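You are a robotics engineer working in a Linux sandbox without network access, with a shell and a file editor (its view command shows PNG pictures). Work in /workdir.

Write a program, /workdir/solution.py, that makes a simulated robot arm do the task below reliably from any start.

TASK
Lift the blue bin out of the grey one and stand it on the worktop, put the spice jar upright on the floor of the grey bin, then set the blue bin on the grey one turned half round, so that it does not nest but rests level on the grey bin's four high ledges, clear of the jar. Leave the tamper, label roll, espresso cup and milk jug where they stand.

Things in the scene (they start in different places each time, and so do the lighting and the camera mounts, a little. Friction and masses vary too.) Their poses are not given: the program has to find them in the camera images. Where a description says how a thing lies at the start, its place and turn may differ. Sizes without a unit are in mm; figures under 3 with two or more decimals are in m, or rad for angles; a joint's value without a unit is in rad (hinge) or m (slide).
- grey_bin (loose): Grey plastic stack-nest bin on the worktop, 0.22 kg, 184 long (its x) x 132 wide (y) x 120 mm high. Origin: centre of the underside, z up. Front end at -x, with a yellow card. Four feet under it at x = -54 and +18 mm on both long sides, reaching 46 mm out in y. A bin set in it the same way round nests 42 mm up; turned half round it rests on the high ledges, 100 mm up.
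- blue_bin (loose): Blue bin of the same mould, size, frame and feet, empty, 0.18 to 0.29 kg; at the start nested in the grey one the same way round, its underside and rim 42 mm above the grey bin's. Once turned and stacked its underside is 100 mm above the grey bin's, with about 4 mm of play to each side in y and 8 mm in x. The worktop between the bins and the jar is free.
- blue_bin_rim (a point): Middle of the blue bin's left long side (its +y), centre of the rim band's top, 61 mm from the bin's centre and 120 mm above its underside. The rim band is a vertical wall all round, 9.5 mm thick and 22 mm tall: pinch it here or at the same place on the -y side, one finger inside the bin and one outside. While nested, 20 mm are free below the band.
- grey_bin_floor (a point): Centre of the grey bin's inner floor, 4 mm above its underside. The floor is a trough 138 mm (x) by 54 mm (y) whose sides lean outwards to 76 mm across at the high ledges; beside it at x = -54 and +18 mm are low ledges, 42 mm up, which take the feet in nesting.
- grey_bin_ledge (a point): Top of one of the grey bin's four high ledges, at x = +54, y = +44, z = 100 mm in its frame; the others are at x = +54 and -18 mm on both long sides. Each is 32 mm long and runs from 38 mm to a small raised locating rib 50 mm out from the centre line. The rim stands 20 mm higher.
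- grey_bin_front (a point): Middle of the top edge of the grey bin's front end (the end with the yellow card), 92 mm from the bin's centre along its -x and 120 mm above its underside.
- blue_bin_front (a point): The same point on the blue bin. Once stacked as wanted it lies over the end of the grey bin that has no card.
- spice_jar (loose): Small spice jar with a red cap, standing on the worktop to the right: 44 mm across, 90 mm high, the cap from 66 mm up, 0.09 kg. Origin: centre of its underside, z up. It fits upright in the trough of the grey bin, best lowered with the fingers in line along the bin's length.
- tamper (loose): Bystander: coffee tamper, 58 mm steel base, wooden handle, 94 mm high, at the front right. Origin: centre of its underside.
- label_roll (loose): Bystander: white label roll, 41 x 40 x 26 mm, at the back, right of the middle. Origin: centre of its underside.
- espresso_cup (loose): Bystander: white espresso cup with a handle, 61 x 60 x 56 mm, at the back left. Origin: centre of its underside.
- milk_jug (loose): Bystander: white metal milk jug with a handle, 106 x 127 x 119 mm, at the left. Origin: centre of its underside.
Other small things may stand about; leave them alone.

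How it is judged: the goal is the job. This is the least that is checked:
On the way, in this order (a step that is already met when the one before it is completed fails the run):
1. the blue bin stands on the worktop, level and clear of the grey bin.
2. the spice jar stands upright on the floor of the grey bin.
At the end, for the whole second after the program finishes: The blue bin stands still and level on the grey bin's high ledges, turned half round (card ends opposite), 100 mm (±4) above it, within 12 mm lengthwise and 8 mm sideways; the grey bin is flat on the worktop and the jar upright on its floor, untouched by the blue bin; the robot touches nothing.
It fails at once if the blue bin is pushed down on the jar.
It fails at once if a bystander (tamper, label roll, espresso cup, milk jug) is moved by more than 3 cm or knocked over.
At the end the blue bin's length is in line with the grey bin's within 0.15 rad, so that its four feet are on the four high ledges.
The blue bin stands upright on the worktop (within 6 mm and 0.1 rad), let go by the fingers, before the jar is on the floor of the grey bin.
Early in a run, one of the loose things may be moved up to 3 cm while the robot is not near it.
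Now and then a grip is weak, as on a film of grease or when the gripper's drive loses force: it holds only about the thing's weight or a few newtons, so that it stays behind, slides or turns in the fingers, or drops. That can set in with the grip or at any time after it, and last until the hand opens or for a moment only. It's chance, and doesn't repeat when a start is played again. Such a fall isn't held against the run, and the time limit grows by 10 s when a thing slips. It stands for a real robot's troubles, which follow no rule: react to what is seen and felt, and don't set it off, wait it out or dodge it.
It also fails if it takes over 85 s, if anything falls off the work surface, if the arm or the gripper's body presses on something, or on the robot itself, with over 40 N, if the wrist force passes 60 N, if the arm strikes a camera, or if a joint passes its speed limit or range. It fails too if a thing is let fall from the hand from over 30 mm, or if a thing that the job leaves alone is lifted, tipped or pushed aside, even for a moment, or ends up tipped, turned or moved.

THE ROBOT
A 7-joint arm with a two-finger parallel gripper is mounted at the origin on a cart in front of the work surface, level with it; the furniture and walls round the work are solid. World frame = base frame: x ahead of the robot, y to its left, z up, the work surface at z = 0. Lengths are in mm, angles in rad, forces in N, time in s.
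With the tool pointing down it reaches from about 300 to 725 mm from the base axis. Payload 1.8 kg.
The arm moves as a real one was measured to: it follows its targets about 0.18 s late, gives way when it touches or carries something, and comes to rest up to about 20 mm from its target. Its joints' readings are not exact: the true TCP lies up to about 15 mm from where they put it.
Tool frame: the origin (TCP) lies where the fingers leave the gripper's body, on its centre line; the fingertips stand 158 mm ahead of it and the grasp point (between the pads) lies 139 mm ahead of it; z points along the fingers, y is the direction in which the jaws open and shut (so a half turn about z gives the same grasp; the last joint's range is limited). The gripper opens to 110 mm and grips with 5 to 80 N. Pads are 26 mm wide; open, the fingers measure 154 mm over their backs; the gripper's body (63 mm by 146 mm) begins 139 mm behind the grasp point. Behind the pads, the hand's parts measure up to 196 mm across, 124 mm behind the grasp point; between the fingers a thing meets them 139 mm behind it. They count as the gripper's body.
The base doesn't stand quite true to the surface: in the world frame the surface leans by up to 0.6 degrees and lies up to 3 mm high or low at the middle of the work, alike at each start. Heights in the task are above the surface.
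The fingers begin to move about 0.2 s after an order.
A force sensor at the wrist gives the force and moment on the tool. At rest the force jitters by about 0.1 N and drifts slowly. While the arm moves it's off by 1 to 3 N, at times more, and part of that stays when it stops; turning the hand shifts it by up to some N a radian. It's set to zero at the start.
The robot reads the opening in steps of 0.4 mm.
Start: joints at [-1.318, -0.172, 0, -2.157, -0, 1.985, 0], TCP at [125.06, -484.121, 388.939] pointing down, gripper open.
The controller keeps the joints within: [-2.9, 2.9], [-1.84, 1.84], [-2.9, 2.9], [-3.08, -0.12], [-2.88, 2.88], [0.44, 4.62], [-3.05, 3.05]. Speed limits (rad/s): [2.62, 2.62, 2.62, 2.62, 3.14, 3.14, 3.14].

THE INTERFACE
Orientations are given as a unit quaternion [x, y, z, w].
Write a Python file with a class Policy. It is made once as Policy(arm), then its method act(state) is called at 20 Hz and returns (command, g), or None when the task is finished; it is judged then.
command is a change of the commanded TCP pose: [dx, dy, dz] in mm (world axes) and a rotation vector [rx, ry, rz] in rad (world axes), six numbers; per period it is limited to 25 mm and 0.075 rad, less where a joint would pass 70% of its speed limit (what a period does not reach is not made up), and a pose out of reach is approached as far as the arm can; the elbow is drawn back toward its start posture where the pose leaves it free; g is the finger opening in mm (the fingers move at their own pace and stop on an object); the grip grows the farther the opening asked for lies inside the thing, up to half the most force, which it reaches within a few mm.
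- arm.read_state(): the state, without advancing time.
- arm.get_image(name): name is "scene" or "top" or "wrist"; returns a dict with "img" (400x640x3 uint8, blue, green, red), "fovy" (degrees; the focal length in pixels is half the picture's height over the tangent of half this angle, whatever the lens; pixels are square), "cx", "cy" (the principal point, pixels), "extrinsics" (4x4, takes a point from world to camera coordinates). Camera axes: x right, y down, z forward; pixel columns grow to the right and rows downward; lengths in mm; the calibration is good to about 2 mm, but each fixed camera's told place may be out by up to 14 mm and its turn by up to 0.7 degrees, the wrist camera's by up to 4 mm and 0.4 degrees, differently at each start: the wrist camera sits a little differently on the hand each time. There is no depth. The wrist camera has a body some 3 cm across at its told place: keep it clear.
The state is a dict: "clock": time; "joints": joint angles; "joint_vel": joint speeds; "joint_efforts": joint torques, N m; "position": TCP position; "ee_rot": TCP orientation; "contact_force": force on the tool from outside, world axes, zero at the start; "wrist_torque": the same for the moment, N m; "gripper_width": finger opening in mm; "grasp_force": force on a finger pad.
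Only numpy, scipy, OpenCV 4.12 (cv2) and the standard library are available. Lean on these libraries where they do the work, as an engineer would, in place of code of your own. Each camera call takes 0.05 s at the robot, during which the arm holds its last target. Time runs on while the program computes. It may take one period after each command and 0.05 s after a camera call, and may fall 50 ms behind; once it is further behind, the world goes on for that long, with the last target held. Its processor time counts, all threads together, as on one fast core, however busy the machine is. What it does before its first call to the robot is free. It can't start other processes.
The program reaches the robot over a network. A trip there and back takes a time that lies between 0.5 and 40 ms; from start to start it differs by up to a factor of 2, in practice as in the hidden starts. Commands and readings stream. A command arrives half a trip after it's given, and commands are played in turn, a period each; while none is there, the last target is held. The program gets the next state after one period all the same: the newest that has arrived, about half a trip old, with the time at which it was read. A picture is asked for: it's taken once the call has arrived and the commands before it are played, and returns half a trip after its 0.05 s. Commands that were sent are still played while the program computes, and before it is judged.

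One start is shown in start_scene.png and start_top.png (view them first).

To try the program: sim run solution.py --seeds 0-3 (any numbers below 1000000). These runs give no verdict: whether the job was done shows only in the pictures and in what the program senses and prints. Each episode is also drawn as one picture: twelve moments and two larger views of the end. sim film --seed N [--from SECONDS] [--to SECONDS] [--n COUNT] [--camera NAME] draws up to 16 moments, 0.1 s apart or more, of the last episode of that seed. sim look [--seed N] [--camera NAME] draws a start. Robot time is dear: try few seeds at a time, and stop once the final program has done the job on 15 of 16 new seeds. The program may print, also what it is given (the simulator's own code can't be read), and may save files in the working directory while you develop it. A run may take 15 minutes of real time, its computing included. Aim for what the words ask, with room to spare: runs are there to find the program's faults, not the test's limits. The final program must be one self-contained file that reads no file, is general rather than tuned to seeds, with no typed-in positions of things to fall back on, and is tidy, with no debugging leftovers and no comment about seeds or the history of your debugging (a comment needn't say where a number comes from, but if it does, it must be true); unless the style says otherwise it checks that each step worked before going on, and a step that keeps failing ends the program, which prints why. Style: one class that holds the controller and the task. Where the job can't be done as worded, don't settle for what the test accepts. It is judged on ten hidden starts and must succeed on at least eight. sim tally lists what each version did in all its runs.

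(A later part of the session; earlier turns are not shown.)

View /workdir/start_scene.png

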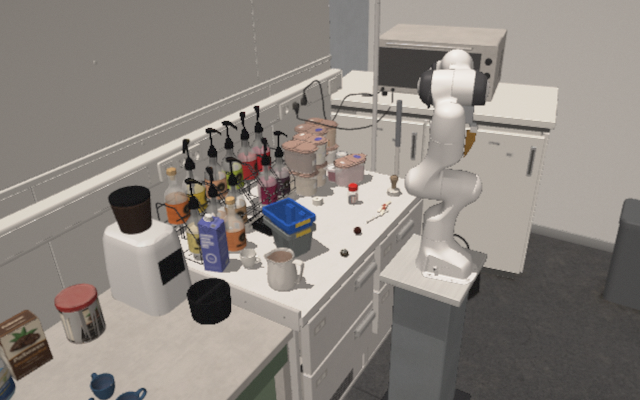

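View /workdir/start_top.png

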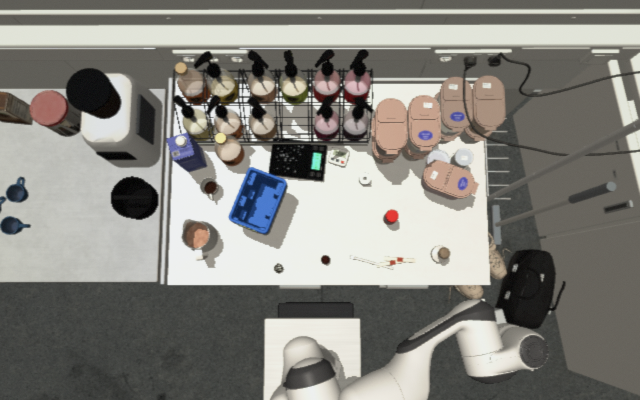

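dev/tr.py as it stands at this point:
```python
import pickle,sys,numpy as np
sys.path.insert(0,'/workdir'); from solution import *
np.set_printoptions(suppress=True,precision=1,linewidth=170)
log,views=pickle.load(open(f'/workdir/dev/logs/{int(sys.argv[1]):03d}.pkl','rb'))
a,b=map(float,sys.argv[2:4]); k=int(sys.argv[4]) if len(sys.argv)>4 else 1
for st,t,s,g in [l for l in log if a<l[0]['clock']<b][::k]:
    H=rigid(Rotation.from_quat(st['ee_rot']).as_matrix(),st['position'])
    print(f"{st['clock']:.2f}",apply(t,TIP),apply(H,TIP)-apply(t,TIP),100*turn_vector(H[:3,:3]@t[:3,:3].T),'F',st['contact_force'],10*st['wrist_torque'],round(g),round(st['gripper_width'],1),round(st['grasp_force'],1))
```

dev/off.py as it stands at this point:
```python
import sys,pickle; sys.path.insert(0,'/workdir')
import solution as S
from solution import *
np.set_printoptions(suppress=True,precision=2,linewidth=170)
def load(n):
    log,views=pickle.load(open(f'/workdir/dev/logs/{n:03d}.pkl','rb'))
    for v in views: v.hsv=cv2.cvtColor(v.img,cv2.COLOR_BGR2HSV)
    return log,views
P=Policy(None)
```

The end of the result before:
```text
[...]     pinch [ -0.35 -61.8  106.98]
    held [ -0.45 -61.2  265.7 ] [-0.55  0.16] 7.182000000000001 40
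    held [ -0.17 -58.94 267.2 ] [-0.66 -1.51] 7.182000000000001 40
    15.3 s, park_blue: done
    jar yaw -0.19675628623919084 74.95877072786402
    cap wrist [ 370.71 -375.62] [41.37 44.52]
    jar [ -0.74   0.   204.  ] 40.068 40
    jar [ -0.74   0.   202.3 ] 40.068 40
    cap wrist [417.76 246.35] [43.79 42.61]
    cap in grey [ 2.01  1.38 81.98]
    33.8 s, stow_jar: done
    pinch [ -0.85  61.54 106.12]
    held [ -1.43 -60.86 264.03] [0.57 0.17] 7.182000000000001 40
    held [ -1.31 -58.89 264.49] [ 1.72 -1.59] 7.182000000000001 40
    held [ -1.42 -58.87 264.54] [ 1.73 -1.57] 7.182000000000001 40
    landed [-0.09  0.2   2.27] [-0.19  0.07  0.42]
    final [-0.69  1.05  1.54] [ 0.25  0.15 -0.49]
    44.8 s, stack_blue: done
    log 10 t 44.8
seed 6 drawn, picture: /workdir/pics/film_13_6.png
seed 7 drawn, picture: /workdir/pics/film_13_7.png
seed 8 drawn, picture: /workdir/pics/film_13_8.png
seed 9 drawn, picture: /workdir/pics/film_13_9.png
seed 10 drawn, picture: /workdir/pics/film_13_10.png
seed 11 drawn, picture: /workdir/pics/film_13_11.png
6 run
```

```bash
cd /workdir; python3 dev/tr.py 8 42 47.5 2; echo; python3 dev/tr.py 9 44.3 46.5 2; echo; python3 dev/tr.py 11 42.3 44.3 2; python3 - <<'E'
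import sys; sys.path.insert(0,'dev')
from off import *
ims=[]
for n in (6,8,11):
    log,V=load(n); v=[v for v in V if v.name=='scene'][0]; ims.append(v.img)
    print([cv2.contourArea(b) for b in P.blobs(v,BLUE)][:4])
log,V=load(6); ims.append([v for v in V if v.name=='top'][2].img)
for n in (7,11,10):
    log,V=load(n); w=np.array([(l[0]['clock'],l[0]['gripper_width'],l[0]['grasp_force'],l[3]) for l in log])
    print(n,w[(w[:,3]<30)&(w[:,2]<35)&(w[:,3]!=18.5)&(np.roll(w[:,3],14)==w[:,3])][:12])
log,V=load(7); ims+= [V[-3].img,V[-1].img]
cv2.imwrite('m.png',np.vstack([np.hstack(ims[:3]),np.hstack(ims[3:])]))
E
```

View /workdir/m.png

```text
42.04 [523.7 201.1 247.1] [ 1.1 -1.8 -0.6] [-0.6 -0.4  0.2] F [ 6.4  2.6 -2.3] [-0.6  0.5 -0.5] 0 7.2 40.1
42.14 [523.7 201.1 244.6] [ 1.2 -2.1  1.8] [-0.8 -0.4  0.1] F [ 6.2  2.4 -2.2] [-0.8  0.7 -0.3] 0 7.2 40.1
42.24 [523.7 201.2 240.1] [ 1.4 -2.6  6.3] [-1.1 -0.6 -0. ] F [ 6.2  2.4 -2.2] [-0.6  0.5 -0.5] 0 7.2 40.1
42.34 [523.7 201.3 234.4] [ 1.5 -3.1 11.8] [-1.4 -0.7 -0.2] F [ 6.   2.  -1.9] [-0.8  0.5 -0.4] 0 7.2 40.1
42.44 [523.7 201.3 228.4] [ 1.5 -3.6 16.3] [-1.6 -0.5 -0.3] F [ 6.6  2.4 -1.5] [-0.5  0.5 -0.3] 0 7.2 40.1
42.54 [523.7 201.4 222.8] [ 1.  -4.2 18.6] [-1.8  0.  -0.4] F [ 6.4  2.2 -1.7] [-0.6 -0.2 -0.4] 0 7.2 40.1
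42.64 [523.7 201.4 218.7] [-0.7 -4.6 17.4] [-1.9  1.  -0.6] F [ 6.6  2.4 -2.1] [-0.9  0.4 -0.4] 0 7.2 40.1
42.74 [523.7 201.4 216.7] [-1.1 -4.2 13.3] [-1.6  1.4 -0.7] F [ 6.4  2.1 -2.1] [-0.9  0.2 -0.6] 0 7.2 40.1
42.84 [523.7 201.4 216.2] [ 0.  -3.2  8. ] [-1.2  1.  -0.8] F [ 6.   2.2 -2.2] [-0.7 -0.2 -0.4] 0 7.2 40.1
42.94 [523.7 201.4 216.2] [ 0.7 -2.3  3.8] [-0.9  0.7 -0.8] F [ 6.6  2.4 -3.4] [-0.8 -0.3 -0.5] 0 7.2 40.1
43.04 [523.7 201.4 216.2] [ 0.3 -1.9  1.5] [-0.8  0.7 -0.8] F [ 6.5  2.4 -2.7] [-0.9  0.1 -0.4] 0 7.2 40.1
43.14 [523.7 201.4 216.2] [-0.1 -1.6  0.7] [-0.8  0.7 -0.8] F [ 6.1  2.2 -2.3] [-1.   0.3 -0.4] 0 7.2 40.1
43.24 [523.7 201.4 216.2] [ 0.2 -1.1  0.5] [-0.7  0.6 -0.8] F [ 6.3  2.3 -2.3] [-1.   0.1 -0.5] 0 7.2 40.1
43.34 [523.7 201.4 216.2] [ 0.8 -0.7  0.6] [-0.5  0.4 -0.8] F [ 6.5  2.3 -2.4] [-0.9  0.1 -0.2] 0 7.2 40.1
43.44 [523.7 201.4 216.2] [ 1.1 -0.5  0.4] [-0.4  0.3 -0.9] F [ 6.5  2.1 -2.4] [-1.1 -0.  -0.3] 0 7.2 40.1
43.54 [523.7 201.4 216.2] [ 1.  -0.4  0.1] [-0.4  0.3 -0.9] F [ 6.1  2.3 -2.5] [-1.3  0.1 -0.4] 0 7.2 40.1
43.64 [523.7 201.4 216.2] [ 0.9 -0.3 -0.4] [-0.4  0.3 -0.9] F [ 6.1  2.3 -2.1] [-1.   0.  -0.5] 0 7.2 40.1
43.74 [523.7 201.4 216.2] [ 0.8 -0.2 -0.8] [-0.3  0.3 -0.9] F [ 6.2  2.4 -2.3] [-1.2  0.2 -0.4] 0 7.2 40.1
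43.84 [523.7 201.4 216.2] [ 0.9 -0.  -0.9] [-0.3  0.3 -0.9] F [ 6.2  2.5 -2.2] [-1.3  0.1 -0.5] 0 7.2 40.1
43.94 [523.7 201.4 216.2] [ 1.   0.1 -0.9] [-0.3  0.2 -0.9] F [ 6.3  2.3 -2.2] [-1.3  0.2 -0.5] 0 7.2 40.1
44.04 [523.7 201.4 216.2] [ 1.1  0.2 -0.8] [-0.2  0.2 -0.9] F [ 6.4  2.4 -2.1] [-1.2  0.1 -0.4] 0 7.2 40.1
44.14 [523.7 201.4 216.2] [ 1.   0.2 -0.8] [-0.2  0.2 -0.9] F [ 6.5  2.5 -2.1] [-1.1  0.1 -0.3] 0 7.2 40.1
44.24 [523.7 201.4 216.2] [ 0.7  0.1 -0.6] [-0.2  0.2 -0.8] F [ 6.3  2.4 -2.4] [-1.1  0.3 -0.4] 0 7.2 40.1
44.41 [523.7 201.3 215.1] [ 0.3 -0.   0.8] [-0.4 -0.  -0.5] F [ 6.5  2.7 -2.4] [-1.2  0.2 -0.6] 0 7.2 40.1
44.51 [523.7 201.3 213.9] [ 0.2 -0.   2.1] [-0.4 -0.1 -0.5] F [ 6.3  2.5 -2.3] [-1.1  0.2 -0.5] 0 7.2 40.1
44.61 [523.7 201.3 212.2] [0.1 0.1 3.5] [-0.2 -0.1 -0.4] F [ 6.7  2.5 -2.1] [-1.1  0.4 -0.5] 0 7.2 40.1
44.71 [523.7 201.3 210.5] [ 0.1 -0.1  4.3] [-0.1 -0.1 -0.4] F [ 6.7  2.5 -2. ] [-1.3  0.4 -0.6] 0 7.2 40.1
44.81 [523.7 201.3 208.8] [ 0.  -0.4  4.7] [-0.1 -0.1 -0.3] F [ 6.4  2.4 -1.9] [-1.1  0.1 -0.6] 0 7.2 40.1
44.91 [523.7 201.3 207.1] [-0.4 -0.5  4.8] [-0.1 -0.1 -0.3] F [ 6.2  2.6 -2.1] [-1.2  0.2 -0.3] 0 7.2 40.1
45.01 [523.7 201.3 205.4] [-0.8 -0.6  4.9] [-0.  -0.1 -0.2] F [ 6.2  2.  -1.9] [-1.3  0.2 -0.4] 0 7.2 40.1
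45.11 [523.7 201.3 203.7] [-1.  -0.6  5.1] [-0.  -0.1 -0.2] F [ 6.2  2.1 -2.3] [-1.4  0.2 -0.5] 0 7.2 40.1
45.21 [523.7 201.3 202. ] [-1.2 -0.5  5.5] [ 0.  -0.1 -0.1] F [ 6.2  2.3 -1.4] [-1.3  0.2 -0.5] 0 7.2 40.1
45.31 [523.7 201.3 200.3] [-0.8 -0.5  7. ] [ 0.  -0.3 -0.1] F [ 5.9  2.  -0.2] [-2.1  2.1 -0.4] 0 7.2 40.1
45.41 [523.7 201.3 198.6] [-0.7 -0.6  8.6] [ 0.1 -0.3 -0.1] F [5.8 2.  0.8] [-2.4  2.  -0.2] 0 7.2 40.0
45.51 [523.2 200.7 207.2] [ 0.   0.  -0.1] [ 0.  0. -0.] F [5.7 1.7 2.2] [-3.1  3.1 -0.2] 0 7.2 40.0
45.61 [523.2 200.7 209.3] [ 0.2 -0.1 -2.3] [ 0.  -0.1  0. ] F [5.7 2.  3.2] [-3.   4.2 -0.3] 0 7.2 40.0
45.71 [523.3 200.6 217.2] [ 0.3 -0.  -9.8] [ 0.1 -0.1 -0.1] F [ 5.6  2.2 -1.2] [-1.5  2.9 -0.3] 0 7.2 40.0
45.81 [523.3 199.4 232.6] [  0.2   1.5 -24.9] [ 0.1 -0.1 -0.7] F [ 5.8  2.6 -2. ] [-1.4  0.9 -0.5] 0 7.2 40.1
45.91 [523.5 194.3 251.7] [  0.5   6.9 -42.3] [ 0.3 -0.4 -3.4] F [ 6.3  2.5 -3. ] [-1.5  1.5 -0.4] 0 7.2 40.1
46.01 [524.1 182.8 268.1] [  1.9  18.5 -51.4] [ 0.8 -1.1 -8.9] F [ 6.5  2.7 -3.6] [-0.6  0.2 -0.5] 0 7.2 40.1
46.11 [524.9 164.5 277.3] [  1.7  33.8 -45.7] [  1.2  -1.1 -16.3] F [ 6.9  3.7 -3.5] [-0.   1.1 -0.6] 0 7.2 40.1
46.21 [526.  141.4 280.1] [  1.8  49.2 -29.4] [  1.6  -1.3 -23.4] F [ 7.   3.8 -2.6] [ 1.   0.8 -0.5] 0 7.2 40.1
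46.31 [527.2 116.4 280.4] [  2.7  60.1 -12.9] [  2.2  -1.9 -28.1] F [ 5.4  4.1 -1.4] [ 1.3  0.4 -0.5] 0 7.2 40.1
46.41 [528.3  91.2 280.4] [ 3.5 64.4 -2.8] [  2.6  -2.1 -30.5] F [ 7.   4.3 -0.9] [ 0.1  1.5 -0.3] 0 7.2 40.1
46.51 [529.5  66.1 280.2] [ 5.1 63.8  2. ] [  2.8  -2.  -31.5] F [ 7.6  5.3 -1.1] [-0.9  0.8 -0.2] 0 7.2 40.1
46.61 [530.6  42.8 277.7] [ 7.1 59.8  5. ] [  2.9  -1.8 -31. ] F [ 7.7  5.9 -0.5] [-1.6  0.1 -0.2] 0 7.2 40.1
46.71 [531.5  24.  268.9] [ 8.2 51.9 11.7] [  2.9  -1.4 -27.9] F [ 7.   7.4 -2.3] [-2.  -0.1 -0.2] 0 7.2 40.1
46.81 [532.   12.1 251.2] [ 7.8 39.2 26.3] [  2.7  -0.8 -22. ] F [ 6.7  5.7 -1.8] [-2.5 -0.6  0. ] 0 7.2 40.1
46.91 [532.3   6.6 226. ] [ 4.7 23.8 45.7] [  2.5   0.2 -14.6] F [ 5.7  6.1 -1.7] [-3.3 -0.6  0.4] 0 7.2 40.1
47.01 [532.3   5.2 200.4] [ 1.4 10.2 60. ] [ 2.3  1.  -7.9] F [ 5.6  4.5 -0.3] [-3.8 -0.3  0.3] 0 7.2 40.1
47.11 [532.3   5.1 181.5] [ 0.1  2.5 60.3] [ 2.2  0.7 -3.6] F [6.1 4.9 0.5] [-3.3 -0.8  0.4] 0 7.2 40.1
47.21 [532.3   5.1 171.7] [-1.7  0.6 45.6] [ 2.   0.6 -1.5] F [6.4 5.  0. ] [-2.1 -0.8  0.3] 0 7.2 40.1
47.31 [532.3   5.1 168.6] [-4.3  1.1 24.2] [ 1.7  1.  -0.6] F [ 5.2  5.6 -3.1] [-1.2 -0.4  0.2] 0 7.2 40.1
47.41 [532.3   5.1 168.2] [-6.4  2.   6.3] [ 1.3  1.7 -0.2] F [ 5.3  7.6 -4.2] [-1.1 -0.3  0.2] 0 7.2 40.1

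44.32 [534.7  97.5 217. ] [ 1.1  0.  -0.7] [-0.1  0.2 -0.5] F [-1.9  2.5 -3.4] [-1.7 -0.2 -0.4] 0 7.2 40.1
44.42 [534.7  97.5 217. ] [ 1.1  0.1 -0.8] [-0.1  0.2 -0.5] F [-2.   2.5 -3.2] [-2.  -0.2 -0.4] 0 7.2 40.1
44.52 [534.7  97.5 217. ] [ 1.1  0.1 -0.8] [-0.1  0.2 -0.5] F [-1.9  2.4 -3.2] [-1.8 -0.2 -0.4] 0 7.2 40.1
44.62 [534.7  97.5 217. ] [ 0.9  0.1 -0.8] [-0.1  0.2 -0.5] F [-1.9  2.6 -3.3] [-1.6 -0.2 -0.3] 0 7.2 40.1
44.72 [534.7  97.5 216.7] [ 0.7  0.  -0.3] [-0.1  0.1 -0.4] F [-1.8  2.4 -3.4] [-1.6 -0.2 -0.2] 0 7.2 40.1
44.88 [534.7  97.5 215.9] [0.3 0.  0.9] [-0.2 -0.  -0.4] F [-1.9  2.6 -3.1] [-1.6 -0.1 -0.5] 0 7.2 40.1
44.98 [534.7  97.5 214.2] [0.2 0.  2.6] [-0.2 -0.  -0.4] F [-1.9  2.7 -2.9] [-1.7 -0.1 -0.4] 0 7.2 40.1
45.08 [534.7  97.5 212.5] [0.2 0.  3.8] [-0.1 -0.1 -0.4] F [-1.8  2.6 -3.1] [-1.6 -0.  -0.5] 0 7.2 40.1
45.17 [534.7  97.5 210.8] [ 0.2 -0.1  4.5] [-0.1 -0.1 -0.5] F [-2.   2.2 -3. ] [-1.8  0.  -0.3] 0 7.2 40.1
45.27 [534.7  97.5 209.1] [-0.2 -0.2  4.7] [-0.1 -0.1 -0.5] F [-1.9  2.4 -2.6] [-1.8  0.  -0.4] 0 7.2 40.1
45.38 [534.7  97.5 207.4] [-0.6 -0.2  4.8] [-0.1 -0.1 -0.5] F [-2.   2.4 -3. ] [-1.8  0.1 -0.4] 0 7.2 40.1
45.48 [534.7  97.5 205.7] [-1.  -0.2  5. ] [-0.1 -0.1 -0.5] F [-1.7  2.6 -2.5] [-1.9  0.  -0.2] 0 7.2 40.1
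45.58 [534.7  97.5 204. ] [-1.2 -0.2  5.3] [-0.  -0.1 -0.5] F [-2.3  2.7 -3.1] [-1.8 -0.1 -0.5] 0 7.2 40.1
45.67 [534.7  97.5 202.3] [-0.8 -0.2  6.4] [-0.  -0.3 -0.5] F [-2.6  2.4 -0.9] [-2.3  2.1 -0.3] 0 7.2 40.1
45.77 [534.7  97.5 200.6] [-0.8 -0.3  8. ] [-0.  -0.3 -0.5] F [-2.3  2.2 -0.2] [-2.4  1.7 -0.4] 0 7.2 40.1
45.88 [534.7  97.5 198.9] [-0.7 -0.5  9.7] [ 0.  -0.3 -0.5] F [-2.9  1.8  1.4] [-3.6  3.3 -0.2] 0 7.2 40.1
45.98 [534.1  96.9 209.2] [ 0.1 -0.2 -0.8] [ 0. -0.  0.] F [-3.   1.5  3.1] [-3.8  5.1 -0.2] 0 7.2 40.0
46.08 [534.1  96.9 213.7] [ 0.2 -0.4 -5.1] [ 0.  -0.1 -0. ] F [-2.9  2.3 -1. ] [-1.5  3.5 -0.4] 0 7.2 40.0
46.17 [534.1  96.5 225.4] [  0.2   0.3 -16.7] [ 0.1 -0.1 -0.2] F [-2.5  2.4 -1.8] [-1.9  2.4 -0.3] 0 7.2 40.1
46.27 [533.9  93.7 243.3] [  0.5   3.6 -33.9] [ 0.2 -0.2 -1.7] F [-2.5  3.  -3.1] [-1.8  0.5 -0.4] 0 7.2 40.2
46.38 [533.5  85.4 261.7] [  2.5  12.  -48.3] [ 0.4 -0.8 -6. ] F [-2.1  2.9 -4.7] [-1.5 -0.2 -0.6] 0 7.2 40.2
46.48 [532.7  70.3 274.5] [  4.6  26.  -50.1] [  0.8  -1.1 -13. ] F [-2.3  3.6 -4.2] [-0.7  0.  -0.5] 0 7.2 40.2

42.31 [510.   89.5 218.4] [-1.  -0.2 -1.4] [-0.1 -0.1 -0.2] F [ 0.7 -1.9 -2.6] [-3.7  1.4  0.6] 0 5.3 40.3
42.41 [510.   89.5 218.4] [-1.  -0.3 -1.4] [-0.  -0.1 -0.2] F [ 0.7 -2.  -2.4] [-3.9  1.2  0.9] 0 5.3 40.3
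42.51 [510.   89.5 218.4] [-0.9 -0.3 -1.3] [-0.  -0.1 -0.2] F [ 0.6 -2.  -2.5] [-3.5  1.3  0.8] 0 5.3 40.3
42.61 [510.   89.5 218.1] [-0.8 -0.3 -0.8] [-0.1 -0.1 -0.2] F [ 0.8 -1.9 -2.6] [-3.9  1.3  0.7] 0 5.3 40.3
42.77 [510.   89.6 217.1] [-0.3 -0.1  0.8] [-0.1  0.1 -0.2] F [ 0.6 -2.  -2.4] [-3.6  1.3  0.8] 0 5.3 40.3
42.88 [510.   89.6 215.4] [-0.2 -0.1  2.6] [-0.1  0.1 -0.1] F [ 0.7 -2.  -2.5] [-3.6  1.5  0.6] 0 5.3 40.3
42.98 [510.   89.6 213.7] [-0.2 -0.   4.3] [-0.1  0.1 -0.1] F [ 0.5 -1.9 -2.4] [-3.6  1.4  0.5] 0 5.3 40.3
43.08 [510.   89.6 212. ] [-0.2 -0.1  6. ] [-0.   0.1 -0. ] F [ 0.5 -2.  -2.2] [-4.   1.4  0.7] 0 5.3 40.3
43.17 [510.   89.6 210.3] [-0.2 -0.1  7.7] [-0.   0.1 -0. ] F [ 0.6 -1.9 -2.4] [-3.8  1.4  0.6] 0 5.3 40.3
43.27 [510.   89.6 208.6] [0.1 0.  9.3] [ 0. -0.  0.] F [ 0.7 -2.  -2. ] [-3.8  1.4  0.6] 0 5.3 40.3
43.38 [510.   89.6 206.9] [0.2 0.1 9.9] [ 0.1 -0.2  0. ] F [ 0.6 -2.  -1.8] [-3.8  1.3  0.9] 0 5.3 40.3
43.48 [510.   89.6 205.2] [-0.2  0.1  9.5] [ 0.1 -0.2  0. ] F [ 0.8 -1.6 -2.6] [-3.7  1.1  0.5] 0 5.3 40.3
43.58 [510.   89.6 203.5] [-0.8  0.   8.6] [ 0.  -0.1  0. ] F [ 0.3 -1.7 -1.7] [-4.   1.9  0.6] 0 5.3 40.3
43.67 [510.   89.6 201.8] [-0.9 -0.   7.9] [ 0.  -0.1  0. ] F [ 0.8 -2.7  1.1] [-4.3  0.4  0.7] 0 5.3 40.4
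43.77 [510.   89.6 200.1] [ 0.4 -0.1  9.5] [ 0.1 -0.4 -0. ] F [ 0.3 -2.1  1.1] [-3.5  4.3  1. ] 0 5.3 40.4
43.88 [510.4  89.4 210.2] [-0.  -0.  -0.8] [0. 0. 0.] F [ 0.4 -2.2  1.6] [-3.5  3.7  1. ] 0 5.3 40.4
43.98 [510.4  89.4 214.7] [ 0.  -0.1 -5.2] [ 0. -0. -0.] F [ 0.2 -2.   0. ] [-3.3  4.   0.9] 0 5.3 40.4
44.08 [510.5  89.2 226.4] [ -0.    0.1 -16.8] [ 0.1 -0.  -0.3] F [ 0.6 -1.9 -0.9] [-3.8  3.1  0.9] 0 5.3 40.3
44.17 [511.   87.8 244.2] [ -0.    1.8 -33.8] [ 0.3 -0.  -1.8] F [ 0.5 -1.6 -3. ] [-4.2  2.5  0.8] 0 5.3 40.3
44.27 [512.4  83.6 262.3] [  1.6   6.6 -47.3] [ 0.9 -0.4 -6.1] F [ 0.  -1.8 -3.3] [-4.2  1.6  0.5] 0 5.3 40.3
[74.0, 62.5, 16.5, 4.0]
[]
[13.0]
7 [[37.92  6.8  26.7   0.  ]
 [37.98  7.18 19.4   0.  ]
 [38.02  7.18 18.63  0.  ]
 [38.08  7.18 18.54  0.  ]
 [38.12  7.18 18.53  0.  ]
 [38.17  7.18 18.52  0.  ]]
11 [[20.05 40.82 10.54 26.  ]
 [35.9   7.56 16.07  0.  ]
 [35.95  7.56 16.07  0.  ]
 [36.    7.56 16.07  0.  ]
 [36.05  7.56 16.07  0.  ]
 [36.1   7.56 16.07  0.  ]
 [36.15  7.56 16.07  0.  ]
 [36.2   7.56 16.06  0.  ]
 [36.25  7.56 16.06  0.  ]]
10 []
```

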